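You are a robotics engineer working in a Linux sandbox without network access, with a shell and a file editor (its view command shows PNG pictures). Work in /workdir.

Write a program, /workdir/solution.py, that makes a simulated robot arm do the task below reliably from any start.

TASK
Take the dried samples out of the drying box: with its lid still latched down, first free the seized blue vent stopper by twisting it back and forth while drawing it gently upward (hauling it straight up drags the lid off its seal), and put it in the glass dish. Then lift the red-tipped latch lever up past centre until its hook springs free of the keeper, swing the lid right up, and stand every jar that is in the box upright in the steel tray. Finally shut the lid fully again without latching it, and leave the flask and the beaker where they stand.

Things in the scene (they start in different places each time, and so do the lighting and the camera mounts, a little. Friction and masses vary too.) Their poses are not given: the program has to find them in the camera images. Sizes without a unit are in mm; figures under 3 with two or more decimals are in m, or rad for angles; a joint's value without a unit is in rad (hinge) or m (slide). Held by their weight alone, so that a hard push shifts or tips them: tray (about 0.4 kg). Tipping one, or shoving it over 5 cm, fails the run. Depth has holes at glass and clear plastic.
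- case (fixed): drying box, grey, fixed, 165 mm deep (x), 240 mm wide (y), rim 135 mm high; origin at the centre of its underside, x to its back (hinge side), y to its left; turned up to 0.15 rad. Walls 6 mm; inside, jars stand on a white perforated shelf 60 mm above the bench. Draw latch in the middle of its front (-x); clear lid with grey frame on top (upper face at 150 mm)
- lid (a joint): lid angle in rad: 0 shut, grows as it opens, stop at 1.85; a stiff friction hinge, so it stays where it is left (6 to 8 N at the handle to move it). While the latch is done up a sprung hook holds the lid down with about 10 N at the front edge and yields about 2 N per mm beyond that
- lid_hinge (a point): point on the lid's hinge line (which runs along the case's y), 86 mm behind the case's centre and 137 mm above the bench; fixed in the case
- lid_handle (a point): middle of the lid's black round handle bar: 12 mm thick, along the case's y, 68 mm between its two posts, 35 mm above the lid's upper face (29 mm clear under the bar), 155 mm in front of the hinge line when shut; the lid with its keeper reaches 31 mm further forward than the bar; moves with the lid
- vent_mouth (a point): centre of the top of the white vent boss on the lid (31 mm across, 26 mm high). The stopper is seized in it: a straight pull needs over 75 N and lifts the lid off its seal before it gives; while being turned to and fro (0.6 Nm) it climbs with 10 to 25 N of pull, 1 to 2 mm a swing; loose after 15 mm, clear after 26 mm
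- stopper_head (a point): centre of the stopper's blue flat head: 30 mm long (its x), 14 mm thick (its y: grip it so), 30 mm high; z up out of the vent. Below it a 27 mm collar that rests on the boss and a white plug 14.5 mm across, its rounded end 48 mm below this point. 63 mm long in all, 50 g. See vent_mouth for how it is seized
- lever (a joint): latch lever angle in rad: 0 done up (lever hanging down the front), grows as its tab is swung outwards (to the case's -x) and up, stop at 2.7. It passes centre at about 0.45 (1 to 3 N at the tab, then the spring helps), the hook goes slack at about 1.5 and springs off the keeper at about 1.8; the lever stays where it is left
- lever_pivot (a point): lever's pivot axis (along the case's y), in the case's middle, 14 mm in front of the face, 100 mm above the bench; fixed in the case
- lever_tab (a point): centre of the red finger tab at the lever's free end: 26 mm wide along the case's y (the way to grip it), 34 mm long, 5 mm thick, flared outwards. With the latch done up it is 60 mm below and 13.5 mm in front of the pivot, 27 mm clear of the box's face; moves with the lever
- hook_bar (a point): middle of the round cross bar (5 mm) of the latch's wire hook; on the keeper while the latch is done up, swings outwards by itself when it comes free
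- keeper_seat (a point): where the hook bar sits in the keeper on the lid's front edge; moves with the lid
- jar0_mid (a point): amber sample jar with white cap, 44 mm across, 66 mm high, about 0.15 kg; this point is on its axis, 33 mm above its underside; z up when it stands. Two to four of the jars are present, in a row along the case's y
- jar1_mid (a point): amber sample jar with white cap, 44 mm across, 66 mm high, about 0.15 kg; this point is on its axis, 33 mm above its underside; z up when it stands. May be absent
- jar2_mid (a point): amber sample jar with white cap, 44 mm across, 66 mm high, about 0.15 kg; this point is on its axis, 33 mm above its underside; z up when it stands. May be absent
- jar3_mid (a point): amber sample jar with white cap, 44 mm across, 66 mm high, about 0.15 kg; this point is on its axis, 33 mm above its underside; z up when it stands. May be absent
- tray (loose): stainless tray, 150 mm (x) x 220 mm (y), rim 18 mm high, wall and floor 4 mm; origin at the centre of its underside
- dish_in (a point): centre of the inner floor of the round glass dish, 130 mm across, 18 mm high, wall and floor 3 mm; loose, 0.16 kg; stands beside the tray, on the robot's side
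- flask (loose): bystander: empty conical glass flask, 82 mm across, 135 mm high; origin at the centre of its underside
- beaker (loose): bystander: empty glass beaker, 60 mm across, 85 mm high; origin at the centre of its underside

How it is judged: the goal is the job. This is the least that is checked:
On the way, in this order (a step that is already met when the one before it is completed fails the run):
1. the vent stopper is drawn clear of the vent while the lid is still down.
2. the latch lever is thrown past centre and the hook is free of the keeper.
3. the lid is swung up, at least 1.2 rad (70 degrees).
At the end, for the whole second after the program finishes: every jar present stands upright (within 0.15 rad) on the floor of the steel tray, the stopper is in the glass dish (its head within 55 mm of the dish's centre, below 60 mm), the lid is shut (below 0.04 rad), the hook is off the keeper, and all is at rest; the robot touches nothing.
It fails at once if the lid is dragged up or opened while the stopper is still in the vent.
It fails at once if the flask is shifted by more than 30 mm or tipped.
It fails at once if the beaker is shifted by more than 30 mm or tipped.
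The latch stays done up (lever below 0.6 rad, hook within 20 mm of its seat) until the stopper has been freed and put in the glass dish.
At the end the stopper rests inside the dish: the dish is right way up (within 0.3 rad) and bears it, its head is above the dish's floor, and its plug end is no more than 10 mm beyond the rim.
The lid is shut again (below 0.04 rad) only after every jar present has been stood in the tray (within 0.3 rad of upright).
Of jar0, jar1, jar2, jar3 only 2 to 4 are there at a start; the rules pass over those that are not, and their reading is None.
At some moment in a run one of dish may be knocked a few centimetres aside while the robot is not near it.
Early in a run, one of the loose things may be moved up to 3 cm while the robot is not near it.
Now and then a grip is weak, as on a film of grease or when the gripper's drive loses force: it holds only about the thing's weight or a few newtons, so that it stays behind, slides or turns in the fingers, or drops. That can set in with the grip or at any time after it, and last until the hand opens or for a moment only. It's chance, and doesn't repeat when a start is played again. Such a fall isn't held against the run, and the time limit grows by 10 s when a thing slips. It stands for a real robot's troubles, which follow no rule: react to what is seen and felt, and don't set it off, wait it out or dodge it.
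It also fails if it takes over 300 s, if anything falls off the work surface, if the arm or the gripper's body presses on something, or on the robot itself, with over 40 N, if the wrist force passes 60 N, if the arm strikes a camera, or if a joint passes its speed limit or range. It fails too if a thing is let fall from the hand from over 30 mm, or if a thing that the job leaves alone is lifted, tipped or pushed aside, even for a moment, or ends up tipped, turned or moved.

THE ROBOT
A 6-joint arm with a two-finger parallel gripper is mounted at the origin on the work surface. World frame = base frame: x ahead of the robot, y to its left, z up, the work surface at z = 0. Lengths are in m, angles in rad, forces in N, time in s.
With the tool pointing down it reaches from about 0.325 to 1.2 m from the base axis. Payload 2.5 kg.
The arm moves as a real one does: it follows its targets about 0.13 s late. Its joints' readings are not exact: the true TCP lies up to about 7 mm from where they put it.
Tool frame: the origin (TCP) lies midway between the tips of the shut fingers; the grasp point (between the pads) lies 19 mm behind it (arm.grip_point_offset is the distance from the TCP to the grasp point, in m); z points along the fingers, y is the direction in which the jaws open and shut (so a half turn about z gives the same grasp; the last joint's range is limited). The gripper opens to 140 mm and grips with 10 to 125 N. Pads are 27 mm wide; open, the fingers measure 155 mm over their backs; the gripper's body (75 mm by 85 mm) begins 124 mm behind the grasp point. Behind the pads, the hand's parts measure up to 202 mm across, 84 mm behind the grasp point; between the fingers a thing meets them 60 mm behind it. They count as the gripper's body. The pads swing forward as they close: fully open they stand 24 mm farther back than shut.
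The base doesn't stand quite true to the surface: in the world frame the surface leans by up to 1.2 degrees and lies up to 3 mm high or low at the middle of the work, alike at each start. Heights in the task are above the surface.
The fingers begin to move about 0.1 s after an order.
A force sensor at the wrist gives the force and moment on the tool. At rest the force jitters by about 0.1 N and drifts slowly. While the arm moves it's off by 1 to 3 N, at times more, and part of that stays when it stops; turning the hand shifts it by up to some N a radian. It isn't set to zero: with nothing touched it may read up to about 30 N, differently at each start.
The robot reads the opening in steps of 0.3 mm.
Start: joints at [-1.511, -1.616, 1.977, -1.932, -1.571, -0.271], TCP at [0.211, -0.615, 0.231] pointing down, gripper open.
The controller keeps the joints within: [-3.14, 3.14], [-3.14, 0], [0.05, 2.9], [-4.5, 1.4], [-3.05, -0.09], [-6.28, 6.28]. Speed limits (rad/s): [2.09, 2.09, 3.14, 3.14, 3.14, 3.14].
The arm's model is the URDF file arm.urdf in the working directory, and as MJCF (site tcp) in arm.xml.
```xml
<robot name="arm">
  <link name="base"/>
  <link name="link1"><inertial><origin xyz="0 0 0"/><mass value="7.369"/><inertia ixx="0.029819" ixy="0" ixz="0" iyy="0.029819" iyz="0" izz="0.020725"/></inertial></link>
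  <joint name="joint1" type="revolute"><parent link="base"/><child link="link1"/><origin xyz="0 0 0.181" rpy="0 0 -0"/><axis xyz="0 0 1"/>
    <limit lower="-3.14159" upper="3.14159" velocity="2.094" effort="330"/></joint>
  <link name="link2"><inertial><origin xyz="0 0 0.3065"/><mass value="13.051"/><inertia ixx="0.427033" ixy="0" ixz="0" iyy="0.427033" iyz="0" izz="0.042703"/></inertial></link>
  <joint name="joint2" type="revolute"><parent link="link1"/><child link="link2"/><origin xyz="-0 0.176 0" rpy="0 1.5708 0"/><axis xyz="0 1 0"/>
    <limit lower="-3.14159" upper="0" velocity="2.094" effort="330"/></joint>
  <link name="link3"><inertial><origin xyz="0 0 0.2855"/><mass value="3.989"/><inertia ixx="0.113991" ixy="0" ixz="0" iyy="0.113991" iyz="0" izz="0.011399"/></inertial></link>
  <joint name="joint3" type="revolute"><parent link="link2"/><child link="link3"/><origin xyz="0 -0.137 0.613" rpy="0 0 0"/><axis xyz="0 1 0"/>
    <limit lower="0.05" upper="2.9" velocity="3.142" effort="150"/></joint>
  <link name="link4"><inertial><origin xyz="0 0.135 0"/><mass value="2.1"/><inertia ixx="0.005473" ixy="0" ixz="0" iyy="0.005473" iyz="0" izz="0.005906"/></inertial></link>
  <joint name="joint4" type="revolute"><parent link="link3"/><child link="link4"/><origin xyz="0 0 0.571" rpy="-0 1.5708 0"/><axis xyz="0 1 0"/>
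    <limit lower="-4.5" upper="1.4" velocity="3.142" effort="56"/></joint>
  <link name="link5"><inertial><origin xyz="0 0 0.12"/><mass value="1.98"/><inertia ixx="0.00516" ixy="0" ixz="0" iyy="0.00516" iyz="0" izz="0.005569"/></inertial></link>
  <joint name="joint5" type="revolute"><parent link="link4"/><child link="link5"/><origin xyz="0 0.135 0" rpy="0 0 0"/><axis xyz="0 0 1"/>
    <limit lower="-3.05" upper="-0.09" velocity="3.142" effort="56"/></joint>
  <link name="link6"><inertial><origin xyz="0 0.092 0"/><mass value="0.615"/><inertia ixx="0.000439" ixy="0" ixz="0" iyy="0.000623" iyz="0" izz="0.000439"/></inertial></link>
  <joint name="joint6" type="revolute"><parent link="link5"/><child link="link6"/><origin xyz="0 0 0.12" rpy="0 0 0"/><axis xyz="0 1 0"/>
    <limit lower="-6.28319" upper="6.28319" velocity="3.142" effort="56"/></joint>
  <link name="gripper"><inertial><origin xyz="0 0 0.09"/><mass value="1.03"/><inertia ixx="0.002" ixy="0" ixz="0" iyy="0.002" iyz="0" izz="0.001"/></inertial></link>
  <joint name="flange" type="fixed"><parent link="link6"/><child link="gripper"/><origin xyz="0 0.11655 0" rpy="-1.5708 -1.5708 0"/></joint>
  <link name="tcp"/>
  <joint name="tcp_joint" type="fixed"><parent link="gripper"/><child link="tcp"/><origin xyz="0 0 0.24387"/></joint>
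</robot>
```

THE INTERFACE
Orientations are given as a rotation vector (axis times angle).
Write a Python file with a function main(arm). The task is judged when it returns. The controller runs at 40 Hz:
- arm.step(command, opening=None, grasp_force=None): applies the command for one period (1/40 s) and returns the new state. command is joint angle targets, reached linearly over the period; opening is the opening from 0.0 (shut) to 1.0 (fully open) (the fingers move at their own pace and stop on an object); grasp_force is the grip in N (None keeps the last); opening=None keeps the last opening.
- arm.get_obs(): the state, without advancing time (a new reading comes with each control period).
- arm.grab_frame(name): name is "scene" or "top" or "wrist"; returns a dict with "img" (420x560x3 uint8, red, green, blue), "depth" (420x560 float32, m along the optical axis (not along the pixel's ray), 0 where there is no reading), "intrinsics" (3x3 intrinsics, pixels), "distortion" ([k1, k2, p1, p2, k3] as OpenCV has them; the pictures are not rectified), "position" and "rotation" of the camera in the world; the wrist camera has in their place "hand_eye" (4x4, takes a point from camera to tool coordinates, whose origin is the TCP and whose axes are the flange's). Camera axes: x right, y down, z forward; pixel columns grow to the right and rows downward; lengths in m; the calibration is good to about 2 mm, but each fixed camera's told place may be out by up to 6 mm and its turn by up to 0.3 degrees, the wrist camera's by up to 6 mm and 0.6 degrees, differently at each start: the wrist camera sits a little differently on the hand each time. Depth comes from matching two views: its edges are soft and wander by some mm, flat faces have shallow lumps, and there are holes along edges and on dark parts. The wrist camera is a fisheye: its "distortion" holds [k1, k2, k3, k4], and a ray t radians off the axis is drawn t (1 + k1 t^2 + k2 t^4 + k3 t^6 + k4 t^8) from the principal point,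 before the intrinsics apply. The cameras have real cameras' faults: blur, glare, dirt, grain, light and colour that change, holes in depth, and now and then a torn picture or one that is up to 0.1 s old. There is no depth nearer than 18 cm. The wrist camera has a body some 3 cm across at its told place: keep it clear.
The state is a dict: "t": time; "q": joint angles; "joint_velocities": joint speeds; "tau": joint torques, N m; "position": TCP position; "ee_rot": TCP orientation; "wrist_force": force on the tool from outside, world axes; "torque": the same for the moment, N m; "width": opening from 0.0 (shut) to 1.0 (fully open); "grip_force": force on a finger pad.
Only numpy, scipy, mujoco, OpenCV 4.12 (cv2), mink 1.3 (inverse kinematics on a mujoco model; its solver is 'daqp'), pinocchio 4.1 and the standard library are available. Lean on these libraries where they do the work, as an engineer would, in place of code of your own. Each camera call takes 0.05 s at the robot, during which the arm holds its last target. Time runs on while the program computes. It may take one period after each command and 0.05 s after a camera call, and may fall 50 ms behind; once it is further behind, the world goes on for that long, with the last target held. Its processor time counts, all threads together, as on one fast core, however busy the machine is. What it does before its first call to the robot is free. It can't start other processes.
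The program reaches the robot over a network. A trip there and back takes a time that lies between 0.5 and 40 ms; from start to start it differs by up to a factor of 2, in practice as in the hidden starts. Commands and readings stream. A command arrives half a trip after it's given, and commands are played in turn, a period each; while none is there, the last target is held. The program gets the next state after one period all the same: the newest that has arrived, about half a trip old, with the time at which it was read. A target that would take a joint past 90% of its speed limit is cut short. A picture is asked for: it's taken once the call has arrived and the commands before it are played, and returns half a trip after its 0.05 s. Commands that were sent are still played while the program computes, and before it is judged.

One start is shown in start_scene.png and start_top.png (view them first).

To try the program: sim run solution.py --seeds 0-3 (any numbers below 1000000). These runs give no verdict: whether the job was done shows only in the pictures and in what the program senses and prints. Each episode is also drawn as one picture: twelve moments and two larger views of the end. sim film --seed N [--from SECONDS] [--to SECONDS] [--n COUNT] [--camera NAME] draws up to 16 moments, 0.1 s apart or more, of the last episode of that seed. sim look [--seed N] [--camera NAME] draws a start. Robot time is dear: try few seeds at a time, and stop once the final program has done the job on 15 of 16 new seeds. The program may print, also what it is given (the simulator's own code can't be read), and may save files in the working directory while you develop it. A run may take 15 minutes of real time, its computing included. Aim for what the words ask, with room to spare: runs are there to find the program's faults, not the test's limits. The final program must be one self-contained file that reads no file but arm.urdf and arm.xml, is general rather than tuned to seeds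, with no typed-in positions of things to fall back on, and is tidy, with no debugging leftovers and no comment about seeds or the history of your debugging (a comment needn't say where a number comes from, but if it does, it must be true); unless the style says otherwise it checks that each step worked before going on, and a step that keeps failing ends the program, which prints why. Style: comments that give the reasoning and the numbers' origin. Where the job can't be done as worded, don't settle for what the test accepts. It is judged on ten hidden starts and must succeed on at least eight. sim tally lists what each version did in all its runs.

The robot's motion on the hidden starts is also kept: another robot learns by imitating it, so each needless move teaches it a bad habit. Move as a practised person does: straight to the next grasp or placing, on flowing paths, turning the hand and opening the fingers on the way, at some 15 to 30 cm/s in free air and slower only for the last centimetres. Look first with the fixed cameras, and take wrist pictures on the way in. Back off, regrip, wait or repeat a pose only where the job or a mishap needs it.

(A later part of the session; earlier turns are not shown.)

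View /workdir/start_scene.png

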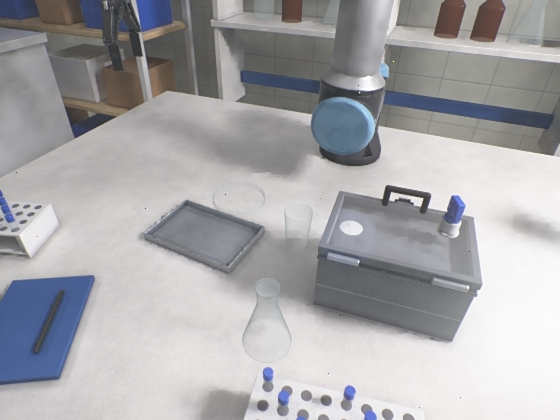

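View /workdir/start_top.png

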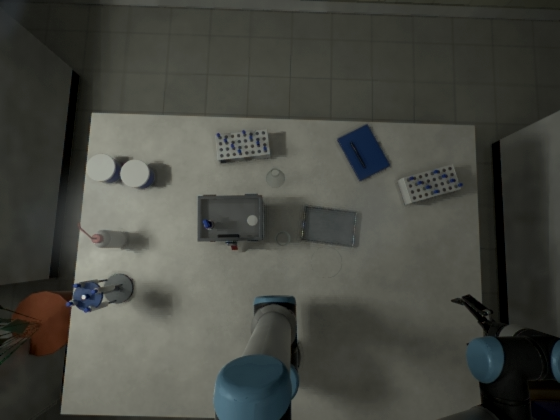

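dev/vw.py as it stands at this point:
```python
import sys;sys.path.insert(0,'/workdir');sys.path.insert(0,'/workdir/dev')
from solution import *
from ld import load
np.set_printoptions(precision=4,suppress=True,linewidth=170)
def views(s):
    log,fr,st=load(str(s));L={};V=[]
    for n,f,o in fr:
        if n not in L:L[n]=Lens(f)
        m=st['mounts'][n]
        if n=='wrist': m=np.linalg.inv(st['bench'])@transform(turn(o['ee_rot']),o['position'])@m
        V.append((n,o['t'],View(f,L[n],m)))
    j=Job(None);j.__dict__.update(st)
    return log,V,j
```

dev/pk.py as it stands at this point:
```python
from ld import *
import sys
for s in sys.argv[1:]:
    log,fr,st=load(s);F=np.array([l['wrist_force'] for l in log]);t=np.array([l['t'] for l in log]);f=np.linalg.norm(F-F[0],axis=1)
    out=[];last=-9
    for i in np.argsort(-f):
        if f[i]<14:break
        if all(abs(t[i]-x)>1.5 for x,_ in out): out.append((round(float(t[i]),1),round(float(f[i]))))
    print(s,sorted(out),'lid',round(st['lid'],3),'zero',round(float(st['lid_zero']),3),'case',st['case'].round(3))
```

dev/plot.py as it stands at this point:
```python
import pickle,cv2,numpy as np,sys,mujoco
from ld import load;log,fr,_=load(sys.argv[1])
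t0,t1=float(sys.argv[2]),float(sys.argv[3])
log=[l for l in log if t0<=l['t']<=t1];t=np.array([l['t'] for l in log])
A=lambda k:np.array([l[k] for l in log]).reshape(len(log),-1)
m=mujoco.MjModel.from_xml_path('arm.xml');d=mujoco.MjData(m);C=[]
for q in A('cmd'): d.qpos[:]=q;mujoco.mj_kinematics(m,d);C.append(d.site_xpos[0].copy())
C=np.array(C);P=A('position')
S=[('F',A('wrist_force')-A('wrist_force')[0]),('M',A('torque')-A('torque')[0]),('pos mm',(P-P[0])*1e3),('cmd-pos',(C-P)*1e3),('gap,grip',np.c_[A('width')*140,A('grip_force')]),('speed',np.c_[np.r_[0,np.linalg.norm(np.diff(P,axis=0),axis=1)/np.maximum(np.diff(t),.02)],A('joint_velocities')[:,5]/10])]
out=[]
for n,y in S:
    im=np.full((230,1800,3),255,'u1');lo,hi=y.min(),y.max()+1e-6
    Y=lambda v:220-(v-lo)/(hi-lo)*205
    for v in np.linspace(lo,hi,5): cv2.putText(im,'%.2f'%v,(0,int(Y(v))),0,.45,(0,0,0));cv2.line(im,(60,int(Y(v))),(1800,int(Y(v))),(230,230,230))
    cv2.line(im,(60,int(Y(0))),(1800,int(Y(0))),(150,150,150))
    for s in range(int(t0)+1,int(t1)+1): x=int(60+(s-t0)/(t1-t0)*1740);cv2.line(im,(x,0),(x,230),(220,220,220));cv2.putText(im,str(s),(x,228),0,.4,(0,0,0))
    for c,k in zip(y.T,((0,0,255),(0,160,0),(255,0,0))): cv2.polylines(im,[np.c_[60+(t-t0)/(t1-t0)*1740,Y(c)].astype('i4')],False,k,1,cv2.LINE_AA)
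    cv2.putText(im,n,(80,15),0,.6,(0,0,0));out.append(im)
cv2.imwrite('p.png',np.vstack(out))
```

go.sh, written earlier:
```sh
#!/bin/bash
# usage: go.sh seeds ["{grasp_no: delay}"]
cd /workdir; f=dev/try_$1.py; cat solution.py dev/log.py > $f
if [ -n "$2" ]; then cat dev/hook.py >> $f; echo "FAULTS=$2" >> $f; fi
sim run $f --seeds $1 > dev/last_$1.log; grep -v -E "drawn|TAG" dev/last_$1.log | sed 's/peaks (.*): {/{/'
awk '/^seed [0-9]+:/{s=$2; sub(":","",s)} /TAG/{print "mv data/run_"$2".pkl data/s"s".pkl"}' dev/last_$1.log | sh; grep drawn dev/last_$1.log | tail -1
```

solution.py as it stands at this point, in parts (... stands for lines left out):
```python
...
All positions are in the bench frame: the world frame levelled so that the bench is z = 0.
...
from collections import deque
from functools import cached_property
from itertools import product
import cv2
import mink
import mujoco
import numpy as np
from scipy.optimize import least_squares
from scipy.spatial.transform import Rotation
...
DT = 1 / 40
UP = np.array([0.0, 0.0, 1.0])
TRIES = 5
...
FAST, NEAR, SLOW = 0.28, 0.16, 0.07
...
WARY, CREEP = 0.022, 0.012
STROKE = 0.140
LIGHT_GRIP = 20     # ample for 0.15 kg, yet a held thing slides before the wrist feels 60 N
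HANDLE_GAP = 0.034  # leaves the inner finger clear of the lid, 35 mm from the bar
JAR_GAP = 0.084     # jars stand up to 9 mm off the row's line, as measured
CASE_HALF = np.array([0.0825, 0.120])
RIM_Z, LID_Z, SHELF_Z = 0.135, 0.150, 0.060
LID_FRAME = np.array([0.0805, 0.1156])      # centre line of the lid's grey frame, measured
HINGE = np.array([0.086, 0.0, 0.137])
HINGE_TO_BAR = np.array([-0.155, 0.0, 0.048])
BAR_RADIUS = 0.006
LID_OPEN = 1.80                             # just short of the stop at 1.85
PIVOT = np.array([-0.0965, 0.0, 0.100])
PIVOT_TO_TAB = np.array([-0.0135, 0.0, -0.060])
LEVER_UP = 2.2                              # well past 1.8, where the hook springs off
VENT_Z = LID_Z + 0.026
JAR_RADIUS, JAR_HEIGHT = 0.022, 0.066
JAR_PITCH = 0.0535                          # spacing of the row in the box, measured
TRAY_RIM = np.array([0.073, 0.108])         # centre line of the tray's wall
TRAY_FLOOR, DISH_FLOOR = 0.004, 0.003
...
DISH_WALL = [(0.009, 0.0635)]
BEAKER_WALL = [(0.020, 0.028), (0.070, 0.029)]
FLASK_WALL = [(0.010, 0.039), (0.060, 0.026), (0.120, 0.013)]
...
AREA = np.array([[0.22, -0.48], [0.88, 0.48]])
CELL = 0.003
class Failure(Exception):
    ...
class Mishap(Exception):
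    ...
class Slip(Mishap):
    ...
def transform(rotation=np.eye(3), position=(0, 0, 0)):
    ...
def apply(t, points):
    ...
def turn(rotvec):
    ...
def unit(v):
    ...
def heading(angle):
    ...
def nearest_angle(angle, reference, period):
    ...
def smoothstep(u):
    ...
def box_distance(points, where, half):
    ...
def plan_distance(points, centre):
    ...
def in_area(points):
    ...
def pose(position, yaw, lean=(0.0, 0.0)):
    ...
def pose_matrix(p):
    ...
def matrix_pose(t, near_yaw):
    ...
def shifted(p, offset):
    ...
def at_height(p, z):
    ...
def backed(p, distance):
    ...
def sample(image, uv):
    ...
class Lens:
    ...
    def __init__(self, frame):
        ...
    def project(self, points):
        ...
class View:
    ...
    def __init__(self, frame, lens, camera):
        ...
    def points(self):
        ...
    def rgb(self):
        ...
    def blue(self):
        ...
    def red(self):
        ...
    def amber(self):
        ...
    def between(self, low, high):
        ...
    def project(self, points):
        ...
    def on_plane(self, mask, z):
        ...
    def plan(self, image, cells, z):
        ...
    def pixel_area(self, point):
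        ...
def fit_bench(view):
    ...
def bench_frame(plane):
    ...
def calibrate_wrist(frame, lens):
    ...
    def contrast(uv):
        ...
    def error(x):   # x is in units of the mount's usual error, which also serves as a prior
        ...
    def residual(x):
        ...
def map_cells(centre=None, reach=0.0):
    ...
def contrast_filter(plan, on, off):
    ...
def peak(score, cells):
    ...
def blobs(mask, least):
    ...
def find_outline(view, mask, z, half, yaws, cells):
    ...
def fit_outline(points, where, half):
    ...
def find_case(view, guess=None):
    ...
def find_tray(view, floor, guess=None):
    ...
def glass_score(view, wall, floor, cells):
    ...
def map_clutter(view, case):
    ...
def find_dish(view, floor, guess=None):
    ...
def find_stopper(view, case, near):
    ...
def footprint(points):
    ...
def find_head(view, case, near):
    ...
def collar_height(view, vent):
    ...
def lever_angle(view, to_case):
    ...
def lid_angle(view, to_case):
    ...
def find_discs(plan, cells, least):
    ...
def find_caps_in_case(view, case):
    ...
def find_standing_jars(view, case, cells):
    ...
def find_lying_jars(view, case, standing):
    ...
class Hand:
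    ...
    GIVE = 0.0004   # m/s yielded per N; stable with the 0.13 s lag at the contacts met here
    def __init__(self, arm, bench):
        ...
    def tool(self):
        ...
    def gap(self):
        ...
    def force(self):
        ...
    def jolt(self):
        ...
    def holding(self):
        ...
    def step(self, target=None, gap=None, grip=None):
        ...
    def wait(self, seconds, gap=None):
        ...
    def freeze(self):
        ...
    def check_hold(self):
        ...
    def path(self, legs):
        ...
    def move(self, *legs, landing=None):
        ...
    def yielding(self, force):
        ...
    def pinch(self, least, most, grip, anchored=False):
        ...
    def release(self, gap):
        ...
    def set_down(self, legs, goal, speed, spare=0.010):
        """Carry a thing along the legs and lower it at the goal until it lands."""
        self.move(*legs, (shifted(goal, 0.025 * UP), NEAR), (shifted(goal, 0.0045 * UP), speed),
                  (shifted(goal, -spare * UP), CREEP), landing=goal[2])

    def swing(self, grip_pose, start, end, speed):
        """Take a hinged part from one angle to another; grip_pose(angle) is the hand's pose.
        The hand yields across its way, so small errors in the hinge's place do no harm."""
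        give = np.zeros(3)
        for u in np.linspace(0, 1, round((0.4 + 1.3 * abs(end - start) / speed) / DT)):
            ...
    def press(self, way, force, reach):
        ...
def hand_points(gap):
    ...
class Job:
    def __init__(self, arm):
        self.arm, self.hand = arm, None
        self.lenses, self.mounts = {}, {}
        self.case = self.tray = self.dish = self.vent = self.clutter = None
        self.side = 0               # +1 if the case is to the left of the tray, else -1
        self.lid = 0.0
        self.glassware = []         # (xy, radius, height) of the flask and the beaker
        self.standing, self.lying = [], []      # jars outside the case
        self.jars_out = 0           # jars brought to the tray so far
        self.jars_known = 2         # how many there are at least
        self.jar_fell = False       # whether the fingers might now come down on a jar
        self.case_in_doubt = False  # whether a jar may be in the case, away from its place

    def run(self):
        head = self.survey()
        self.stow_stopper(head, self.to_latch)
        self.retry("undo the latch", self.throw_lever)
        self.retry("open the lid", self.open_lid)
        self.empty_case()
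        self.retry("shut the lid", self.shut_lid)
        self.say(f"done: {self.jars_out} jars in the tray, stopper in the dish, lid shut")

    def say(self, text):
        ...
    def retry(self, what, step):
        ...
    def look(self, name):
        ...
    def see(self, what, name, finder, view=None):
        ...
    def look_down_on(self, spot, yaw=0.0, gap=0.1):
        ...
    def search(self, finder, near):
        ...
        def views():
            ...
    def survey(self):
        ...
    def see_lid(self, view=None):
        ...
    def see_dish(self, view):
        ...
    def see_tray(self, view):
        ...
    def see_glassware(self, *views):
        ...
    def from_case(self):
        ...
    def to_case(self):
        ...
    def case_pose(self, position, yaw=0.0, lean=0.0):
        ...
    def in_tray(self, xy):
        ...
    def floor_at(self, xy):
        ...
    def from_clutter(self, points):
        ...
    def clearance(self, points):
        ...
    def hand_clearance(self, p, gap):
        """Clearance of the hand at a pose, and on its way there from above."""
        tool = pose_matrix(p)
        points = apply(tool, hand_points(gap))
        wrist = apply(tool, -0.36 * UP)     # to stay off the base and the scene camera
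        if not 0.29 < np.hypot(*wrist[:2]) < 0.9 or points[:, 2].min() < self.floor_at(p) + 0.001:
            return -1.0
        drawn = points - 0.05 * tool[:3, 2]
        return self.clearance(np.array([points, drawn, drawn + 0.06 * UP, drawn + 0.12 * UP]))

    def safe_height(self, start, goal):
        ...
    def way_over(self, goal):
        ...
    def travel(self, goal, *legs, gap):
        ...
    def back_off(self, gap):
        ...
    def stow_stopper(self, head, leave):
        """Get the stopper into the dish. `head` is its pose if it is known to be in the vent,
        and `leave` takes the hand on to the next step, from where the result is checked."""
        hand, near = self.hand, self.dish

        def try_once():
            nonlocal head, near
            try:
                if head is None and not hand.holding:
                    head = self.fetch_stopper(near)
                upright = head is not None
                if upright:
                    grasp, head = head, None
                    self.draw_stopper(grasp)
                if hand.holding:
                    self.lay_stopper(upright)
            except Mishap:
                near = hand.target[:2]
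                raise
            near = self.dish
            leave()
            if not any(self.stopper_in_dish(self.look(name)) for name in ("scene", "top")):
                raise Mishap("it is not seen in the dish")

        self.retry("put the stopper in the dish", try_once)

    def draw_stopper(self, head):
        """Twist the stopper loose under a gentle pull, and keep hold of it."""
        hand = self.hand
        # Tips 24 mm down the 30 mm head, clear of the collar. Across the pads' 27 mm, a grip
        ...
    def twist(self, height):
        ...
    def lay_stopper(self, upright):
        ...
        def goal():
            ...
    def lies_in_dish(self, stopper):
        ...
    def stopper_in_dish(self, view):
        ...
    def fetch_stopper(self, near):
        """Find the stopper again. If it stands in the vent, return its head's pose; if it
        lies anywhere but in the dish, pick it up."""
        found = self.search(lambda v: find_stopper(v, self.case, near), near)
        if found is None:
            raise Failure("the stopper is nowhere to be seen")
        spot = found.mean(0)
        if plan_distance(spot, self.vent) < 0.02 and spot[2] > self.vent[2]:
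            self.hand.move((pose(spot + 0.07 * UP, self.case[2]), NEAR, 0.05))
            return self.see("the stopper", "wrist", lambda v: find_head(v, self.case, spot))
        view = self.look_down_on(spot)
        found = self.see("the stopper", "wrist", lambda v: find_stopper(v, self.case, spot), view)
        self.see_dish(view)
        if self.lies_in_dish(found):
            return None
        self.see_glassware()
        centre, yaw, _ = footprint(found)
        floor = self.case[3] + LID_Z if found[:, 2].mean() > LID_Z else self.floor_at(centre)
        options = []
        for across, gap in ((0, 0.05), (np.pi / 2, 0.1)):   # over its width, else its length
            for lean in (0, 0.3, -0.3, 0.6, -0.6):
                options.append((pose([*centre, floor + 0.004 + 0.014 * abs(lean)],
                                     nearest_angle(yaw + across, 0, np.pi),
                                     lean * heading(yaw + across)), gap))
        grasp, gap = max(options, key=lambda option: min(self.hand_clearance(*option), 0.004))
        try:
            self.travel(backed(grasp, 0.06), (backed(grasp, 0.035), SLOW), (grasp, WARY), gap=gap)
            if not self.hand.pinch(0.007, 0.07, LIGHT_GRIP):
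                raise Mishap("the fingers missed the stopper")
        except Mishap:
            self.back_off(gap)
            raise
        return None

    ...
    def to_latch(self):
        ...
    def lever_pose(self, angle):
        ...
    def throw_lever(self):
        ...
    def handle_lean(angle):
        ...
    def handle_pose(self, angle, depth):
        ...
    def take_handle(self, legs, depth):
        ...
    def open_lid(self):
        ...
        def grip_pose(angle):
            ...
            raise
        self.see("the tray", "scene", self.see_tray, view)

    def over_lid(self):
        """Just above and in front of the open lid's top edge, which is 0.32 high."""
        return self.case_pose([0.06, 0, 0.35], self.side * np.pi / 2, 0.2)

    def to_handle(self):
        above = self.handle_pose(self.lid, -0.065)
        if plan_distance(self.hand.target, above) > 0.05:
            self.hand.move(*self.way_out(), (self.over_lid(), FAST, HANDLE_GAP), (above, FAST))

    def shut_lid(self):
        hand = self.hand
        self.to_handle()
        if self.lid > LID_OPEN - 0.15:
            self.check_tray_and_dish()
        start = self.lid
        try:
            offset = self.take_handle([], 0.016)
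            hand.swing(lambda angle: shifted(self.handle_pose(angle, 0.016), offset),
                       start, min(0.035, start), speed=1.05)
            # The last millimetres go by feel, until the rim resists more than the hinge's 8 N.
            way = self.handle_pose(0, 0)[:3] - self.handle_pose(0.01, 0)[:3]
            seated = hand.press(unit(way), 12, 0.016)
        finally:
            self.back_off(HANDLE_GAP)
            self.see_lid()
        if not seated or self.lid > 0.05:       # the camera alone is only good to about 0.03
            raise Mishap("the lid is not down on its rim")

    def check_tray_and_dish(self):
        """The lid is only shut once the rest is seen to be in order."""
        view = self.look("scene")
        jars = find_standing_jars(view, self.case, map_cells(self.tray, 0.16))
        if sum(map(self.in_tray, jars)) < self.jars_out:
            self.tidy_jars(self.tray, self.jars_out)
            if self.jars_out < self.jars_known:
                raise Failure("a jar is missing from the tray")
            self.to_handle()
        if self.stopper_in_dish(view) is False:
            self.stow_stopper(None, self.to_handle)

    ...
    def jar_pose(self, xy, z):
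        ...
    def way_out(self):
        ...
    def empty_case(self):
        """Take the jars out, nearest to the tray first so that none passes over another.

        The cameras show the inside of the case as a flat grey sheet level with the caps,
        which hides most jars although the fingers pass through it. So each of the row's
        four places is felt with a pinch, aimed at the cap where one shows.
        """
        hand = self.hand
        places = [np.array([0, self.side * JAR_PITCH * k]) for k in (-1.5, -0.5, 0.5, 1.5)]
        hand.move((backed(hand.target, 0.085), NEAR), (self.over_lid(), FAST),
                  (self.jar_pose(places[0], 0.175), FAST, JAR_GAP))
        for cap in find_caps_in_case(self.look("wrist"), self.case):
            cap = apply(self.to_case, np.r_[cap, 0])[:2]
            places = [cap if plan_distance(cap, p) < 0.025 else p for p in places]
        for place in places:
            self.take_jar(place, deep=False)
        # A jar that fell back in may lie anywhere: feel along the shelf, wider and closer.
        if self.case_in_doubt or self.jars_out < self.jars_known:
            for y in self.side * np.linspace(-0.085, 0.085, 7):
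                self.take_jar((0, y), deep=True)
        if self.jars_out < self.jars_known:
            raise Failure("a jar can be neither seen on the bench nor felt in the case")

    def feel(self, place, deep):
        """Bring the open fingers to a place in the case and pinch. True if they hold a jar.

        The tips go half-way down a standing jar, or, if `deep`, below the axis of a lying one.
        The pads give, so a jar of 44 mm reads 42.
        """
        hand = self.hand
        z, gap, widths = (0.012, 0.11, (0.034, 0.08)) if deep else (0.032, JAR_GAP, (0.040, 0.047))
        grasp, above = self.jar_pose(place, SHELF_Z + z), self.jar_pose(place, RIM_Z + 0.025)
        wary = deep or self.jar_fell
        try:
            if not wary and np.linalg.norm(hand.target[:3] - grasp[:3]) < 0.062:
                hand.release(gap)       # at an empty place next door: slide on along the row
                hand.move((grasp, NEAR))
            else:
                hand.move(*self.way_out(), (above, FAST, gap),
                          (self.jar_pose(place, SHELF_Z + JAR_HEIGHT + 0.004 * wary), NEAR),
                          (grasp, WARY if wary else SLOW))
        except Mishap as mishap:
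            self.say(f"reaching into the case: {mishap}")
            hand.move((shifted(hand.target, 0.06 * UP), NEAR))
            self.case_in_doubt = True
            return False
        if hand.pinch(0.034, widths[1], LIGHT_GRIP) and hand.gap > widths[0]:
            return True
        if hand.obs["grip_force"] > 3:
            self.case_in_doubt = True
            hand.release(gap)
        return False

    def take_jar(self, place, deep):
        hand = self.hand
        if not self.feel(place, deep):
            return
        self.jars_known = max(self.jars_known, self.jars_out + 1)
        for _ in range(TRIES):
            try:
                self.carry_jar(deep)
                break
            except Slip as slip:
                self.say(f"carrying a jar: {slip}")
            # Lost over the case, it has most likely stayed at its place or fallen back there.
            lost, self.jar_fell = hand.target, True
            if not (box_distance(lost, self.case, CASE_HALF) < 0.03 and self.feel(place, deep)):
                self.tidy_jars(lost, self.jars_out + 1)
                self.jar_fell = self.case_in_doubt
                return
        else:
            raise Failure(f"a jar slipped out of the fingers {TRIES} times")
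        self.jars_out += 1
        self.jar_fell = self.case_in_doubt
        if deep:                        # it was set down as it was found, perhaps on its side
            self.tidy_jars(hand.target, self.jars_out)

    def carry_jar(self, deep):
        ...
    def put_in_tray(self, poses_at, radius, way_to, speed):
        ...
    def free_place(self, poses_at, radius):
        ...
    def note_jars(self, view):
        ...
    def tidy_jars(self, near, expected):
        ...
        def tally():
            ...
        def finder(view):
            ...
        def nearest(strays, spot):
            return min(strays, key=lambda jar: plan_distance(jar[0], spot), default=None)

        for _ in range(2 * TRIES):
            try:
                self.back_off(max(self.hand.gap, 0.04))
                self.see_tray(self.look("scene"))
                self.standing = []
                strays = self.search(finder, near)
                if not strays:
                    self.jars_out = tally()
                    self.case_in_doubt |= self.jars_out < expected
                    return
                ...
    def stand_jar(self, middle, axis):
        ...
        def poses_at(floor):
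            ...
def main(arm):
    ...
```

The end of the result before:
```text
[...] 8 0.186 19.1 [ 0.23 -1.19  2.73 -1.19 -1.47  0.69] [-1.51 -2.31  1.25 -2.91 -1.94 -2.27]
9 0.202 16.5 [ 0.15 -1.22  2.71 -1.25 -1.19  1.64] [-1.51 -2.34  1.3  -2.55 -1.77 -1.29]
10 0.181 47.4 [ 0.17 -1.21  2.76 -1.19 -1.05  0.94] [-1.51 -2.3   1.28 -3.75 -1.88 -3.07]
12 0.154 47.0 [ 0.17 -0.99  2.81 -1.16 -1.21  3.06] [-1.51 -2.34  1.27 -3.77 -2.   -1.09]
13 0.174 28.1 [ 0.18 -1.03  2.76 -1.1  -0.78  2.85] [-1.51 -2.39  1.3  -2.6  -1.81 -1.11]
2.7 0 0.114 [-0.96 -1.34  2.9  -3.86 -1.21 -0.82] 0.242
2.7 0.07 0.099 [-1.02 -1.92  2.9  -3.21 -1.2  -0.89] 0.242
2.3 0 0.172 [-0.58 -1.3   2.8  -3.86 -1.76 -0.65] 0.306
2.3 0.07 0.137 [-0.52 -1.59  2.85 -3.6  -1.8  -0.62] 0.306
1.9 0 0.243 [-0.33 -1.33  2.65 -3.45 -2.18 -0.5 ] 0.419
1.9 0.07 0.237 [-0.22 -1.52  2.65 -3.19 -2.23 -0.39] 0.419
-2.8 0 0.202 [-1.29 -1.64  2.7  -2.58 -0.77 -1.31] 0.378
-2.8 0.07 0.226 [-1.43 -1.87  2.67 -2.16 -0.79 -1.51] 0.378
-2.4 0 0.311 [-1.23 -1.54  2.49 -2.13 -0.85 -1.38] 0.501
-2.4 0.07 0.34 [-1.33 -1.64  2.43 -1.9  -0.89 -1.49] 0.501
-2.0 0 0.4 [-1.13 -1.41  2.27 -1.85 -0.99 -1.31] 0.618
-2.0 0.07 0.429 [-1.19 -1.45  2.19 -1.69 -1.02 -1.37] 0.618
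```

```bash
cd /workdir; python - <<'E'
s=open('solution.py').read()
def rep(a,b,new):
    global s
    i=s.index(a); j=s.index(b,i); s=s[:i]+new+s[j:]
def sub(a,b):
    global s
    assert a in s,a; s=s.replace(a,b)
rep("        wrist = apply(tool, -0.36","        drawn = points",'''        # The wrist, once the hand has drawn back, must keep off the upper arm and the camera.
        wrist = apply(tool, -0.43 * UP)
        if (np.hypot(*wrist[:2]) < 0.34 or plan_distance(wrist, self.mounts["scene"][:2, 3]) < 0.2
                or points[:, 2].min() < self.floor_at(p) + 0.001):
            return -1.0
''')
sub('''CREEP), landing=goal[2])
''','''CREEP), landing=goal[2])
        early = self.target[2] - goal[2]
        if early > 0.008:       # make sure of it before letting go from this height
            self.zero = self.forces[0]
            self.wait(0.15)
            self.press(-UP, 6, early + spare)
''')
sub('''        self.jars_known = 2         # how many there are at least
        self.jar_fell = False       # whether the fingers might now come down on a jar
        self.case_in_doubt = False  # whether a jar may be in the case, away from its place
''','''        self.jars_known = 0         # jars found so far
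        self.case_in_doubt = False  # whether the fingers met something odd in the case
''')
rep("        # A jar that fell back in","    def feel(",'''        # A jar that fell back in may lie anywhere: feel along the shelf, wider and closer.
        self.jars_known = max(self.jars_known, 2)       # there are never fewer
        for y in self.side * np.linspace(-0.085, 0.085, 7):
            if self.case_in_doubt or self.jars_out < self.jars_known:
                self.take_jar((0, y), deep=True)
        if self.jars_out < self.jars_known:
            raise Failure("a jar can be neither seen on the bench nor felt in the case")

''')
sub("wary = deep or self.jar_fell","wary = deep or self.jars_out < self.jars_known      # a fallen jar may be in the way")
sub("self.jars_known = max(self.jars_known, self.jars_out + 1)","self.jars_known = max(self.jars_known + (not deep), self.jars_out + 1)")
sub("lost, self.jar_fell = hand.target, True","lost = hand.target")
sub("                self.jar_fell = self.case_in_doubt\n","")
sub("        self.jar_fell = self.case_in_doubt\n","")
sub("                    self.case_in_doubt |= self.jars_out < expected\n","")
rep("        hand, near = self.hand, self.dish","        self.retry(\"put the stopper",'''        hand, near, upright = self.hand, self.dish, True

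        def try_once():
            nonlocal head, near, upright
            try:
                if head is None and not hand.holding:
                    head = self.fetch_stopper(near)
                    upright = head is not None
                    if not upright and not hand.holding:    # it has fallen into the dish
                        return leave()
                if head is not None:
                    seated, head = head, None
                    self.draw_stopper(seated)
                self.lay_stopper(upright)
            except Mishap:
                near = hand.target[:2]
                raise
            near = self.dish
            leave()
            if not any(self.stopper_in_dish(self.look(name)) for name in ("scene", "top")):
                raise Mishap("it is not seen in the dish")

''')
rep("    def to_handle(self):","        try:\n            offset = self.take_handle([], 0.016)",'''    def to_handle(self):
        self.hand.move(*self.way_out(), (self.over_lid(), FAST, HANDLE_GAP),
                       (self.handle_pose(self.lid, -0.06), FAST))

    def shut_lid(self):
        hand, start = self.hand, self.lid
''')
sub('''        self.retry("shut the lid"''','''        self.to_handle()
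        self.check_tray_and_dish()
        self.retry("shut the lid"''')
sub('raise Failure("the stopper is nowhere to be seen")','raise Failure("the stopper is nowhere to be seen within reach")')
open('solution.py','w').write(s)
E
cat > dev/t5.py <<'E'
from vw import *
for s in sys.argv[1:]:
    log,V,j=views(s)
    F=np.array([l['wrist_force'] for l in log]);g=np.array([l['grip_force'] for l in log]);t=np.array([l['t'] for l in log])
    free=np.convolve(g>0,np.ones(41),'same')==0;J=np.linalg.norm(F[11:]-F[:-11],axis=1)
    v=[v for n,_,v in V if n=='top'][-1];sc=[v for n,_,v in V if n=='scene'][-1]
    st=find_stopper(sc,j.case,j.dish);di=find_dish(sc,j.case[3],j.dish)
    jars=find_standing_jars(sc,j.case,map_cells(j.tray,.16))
    w=[v for n,_,v in V if n=='wrist'];caps=[apply(j.to_case,np.r_[c,0])[:2].round(3).tolist() for n,tt,v in V if n=='wrist' and 24<tt<34 for c in find_caps_in_case(v,j.case)]
    lev=[round(float(a),2) for v in w[1:6] if (a:=lever_angle(v,j.to_case)) is not None]
    d0=find_dish(V[1][2],j.case[3]);t0=find_tray(V[1][2],j.case[3])
    print(s,'jolt %.1f'%J[free[11:]].max(),'stopper-dish',None if st is None or di is None else ((st.mean(0)[:2]-di)*1e3).round(),'wall',[round(-box_distance(x,j.tray,TRAY_RIM)*1e3-24) for x in jars],'caps',caps,'lever',lev,'lid %.3f'%j.lid,'moved',((j.dish-d0)*1e3).round(),((j.tray-t0)[:2]*1e3).round())
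E
dev/go.sh 20-27; python dev/t5.py $(seq 20 27); python dev/pk.py $(seq 20 27)
```

```text
seed 20: ran (65.7 s, 0.84 s of it while the program computed)
  {'wrist_N': 23.95, 'joint_speed': 0.61}
  printed:
    63.8 s: done: 4 jars in the tray, stopper in the dish, lid shut
seed 21: ran (76.17 s, 1.0 s of it while the program computed)
  {'wrist_N': 21.84, 'joint_speed': 0.58}
  printed:
    10.8 s: trying to put the stopper in the dish: the scene camera does not show the stopper
    74.3 s: done: 4 jars in the tray, stopper in the dish, lid shut
seed 22: ran (54.83 s, 0.74 s of it while the program computed)
  {'wrist_N': 24.09, 'joint_speed': 0.61}
  printed:
    53.1 s: done: 2 jars in the tray, stopper in the dish, lid shut
seed 23: ran (72.39 s, 0.87 s of it while the program computed)
  {'wrist_N': 24.52, 'joint_speed': 0.58}
  printed:
    10.7 s: trying to put the stopper in the dish: the stopper lags behind the fingers
    70.5 s: done: 4 jars in the tray, stopper in the dish, lid shut
seed 24: ran (54.74 s, 0.67 s of it while the program computed)
  {'wrist_N': 21.55, 'joint_speed': 0.61}
  printed:
    52.9 s: done: 2 jars in the tray, stopper in the dish, lid shut
seed 25: ran (67.04 s, 0.65 s of it while the program computed)
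  {'wrist_N': 24.16, 'joint_speed': 0.57}
  printed:
    65.3 s: done: 4 jars in the tray, stopper in the dish, lid shut
seed 26: ran (21.69 s, 0.78 s of it while the program computed)
  {'wrist_N': 19.4, 'joint_speed': 0.55}
  printed:
    17.6 s: trying to undo the latch: the wrist camera does not show the red tab
    18.2 s: trying to undo the latch: the wrist camera does not show the red tab
    18.8 s: trying to undo the latch: the wrist camera does not show the red tab
    19.3 s: trying to undo the latch: the wrist camera does not show the red tab
    19.9 s: trying to undo the latch: the wrist camera does not show the red tab
    Stopped: could not undo the latch in 5 tries
seed 27: ran (64.67 s, 0.63 s of it while the program computed)
  {'wrist_N': 21.32, 'joint_speed': 0.6}
  printed:
    62.9 s: done: 4 jars in the tray, stopper in the dish, lid shut
8 run
seed 27 drawn, picture: /workdir/pics/film_42_27.png
20 jolt 4.3 stopper-dish [27. 11.] wall [17, 27, 36, 11] caps [[-0.013, -0.081]] lever [0.02, 2.13, 2.08] lid 0.000 moved [-3.  0.] [0. 0.]
21 jolt 4.1 stopper-dish [12. 21.] wall [23, 4, 27, 27] caps [[-0.009, -0.077], [-0.009, -0.077]] lever [0.01, -0.02, 0.01] lid 0.003 moved [-30. -42.] [ 0. -1.]
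22 jolt 4.7 stopper-dish [29.  5.] wall [16, 26] caps [[-0.007, -0.03]] lever [0.02, 2.14, 2.09] lid 0.000 moved [0. 0.] [-0. -0.]
23 jolt 4.2 stopper-dish [42.  7.] wall [23, 19, 7, 21] caps [[0.003, -0.081]] lever [0.01, 2.12] lid 0.000 moved [-42.   0.] [-0. -0.]
24 jolt 4.8 stopper-dish [42. -1.] wall [19, 21] caps [[-0.003, -0.081]] lever [0.02, 2.14, 2.12] lid 0.022 moved [0. 0.] [-0.  0.]
25 jolt 4.9 stopper-dish [29.  7.] wall [8, 27, 23, 22] caps [] lever [0.0, 2.12, 2.11] lid 0.000 moved [0. 0.] [0. 0.]
26 jolt 3.9 stopper-dish [27.  8.] wall [] caps [] lever [] lid 0.000 moved [0. 0.] [ 3. -2.]
27 jolt 4.3 stopper-dish [28. -2.] wall [16, 14, 23, 24] caps [[-0.008, -0.079]] lever [0.03, 2.14, 2.11] lid 0.010 moved [0. 3.] [0. 0.]
Traceback (most recent call last):
  File "/workdir/dev/pk.py", line 9, in <module>
    print(s,sorted(out),'lid',round(st['lid'],3),'zero',round(float(st['lid_zero']),3),'case',st['case'].round(3))
                                                                    ~~^^^^^^^^^^^^
KeyError: 'lid_zero'
```

```bash
cd /workdir; sed -i "s/,'zero',round(float(st\['lid_zero'\]),3)//" dev/pk.py; cat > dev/t6.py <<'E'
from vw import *
T=[]
def crop(v,p,r=45,k=4):
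    u=v.project(p).astype(int);im=cv2.copyMakeBorder(v.frame['img'][...,::-1],r,r,r,r,0)[u[1]:u[1]+2*r,u[0]:u[0]+2*r]
    m=cv2.copyMakeBorder(np.dstack([v.blue,~v.valid,v.red]).astype('u1')*200,r,r,r,r,0)[u[1]:u[1]+2*r,u[0]:u[0]+2*r]
    return cv2.resize(np.vstack([im,m]),None,fx=k,fy=k,interpolation=cv2.INTER_NEAREST)
for s,t0,t1 in((21,9,10),(23,9,10),(25,9,10)):
    log,V,j=views(s)
    for n,t,v in V:
        if n=='scene' and 5<t<18: print(s,t,collar_height(v,j.vent))
    v=[v for n,t,v in V if n=='scene' and t>t0-1][0];T.append(crop(v,j.vent))
log,V,j=views(26);v=[v for n,t,v in V if n=='wrist' and t>16][0];p=apply(j.from_case,PIVOT+PIVOT_TO_TAB);T.append(crop(v,p));u=v.project(p).astype(int);print([c[u[1],u[0]] for c in v.rgb],v.frame['img'][u[1],u[0]])
log,V,j=views(25);v=[v for n,t,v in V if n=='wrist' and t>26][0];T.append(crop(v,apply(j.from_case,[0,-.08,.126])))
cv2.imwrite('m.png',np.hstack(T))
E
python dev/t6.py; python dev/plot.py 23 5 17
```

View /workdir/m.png

View /workdir/p.png

```text
21 9.6167 None
21 9.6667 None
21 9.725 None
21 10.8417 None
21 13.925 None
23 9.6167 0.010000000000000002
23 10.725 0.012
23 15.275 0.025
25 9.4 0.021
25 17.375 None
[np.float32(0.4), np.float32(0.31288344), np.float32(0.3164557)] [68 51 50]
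```

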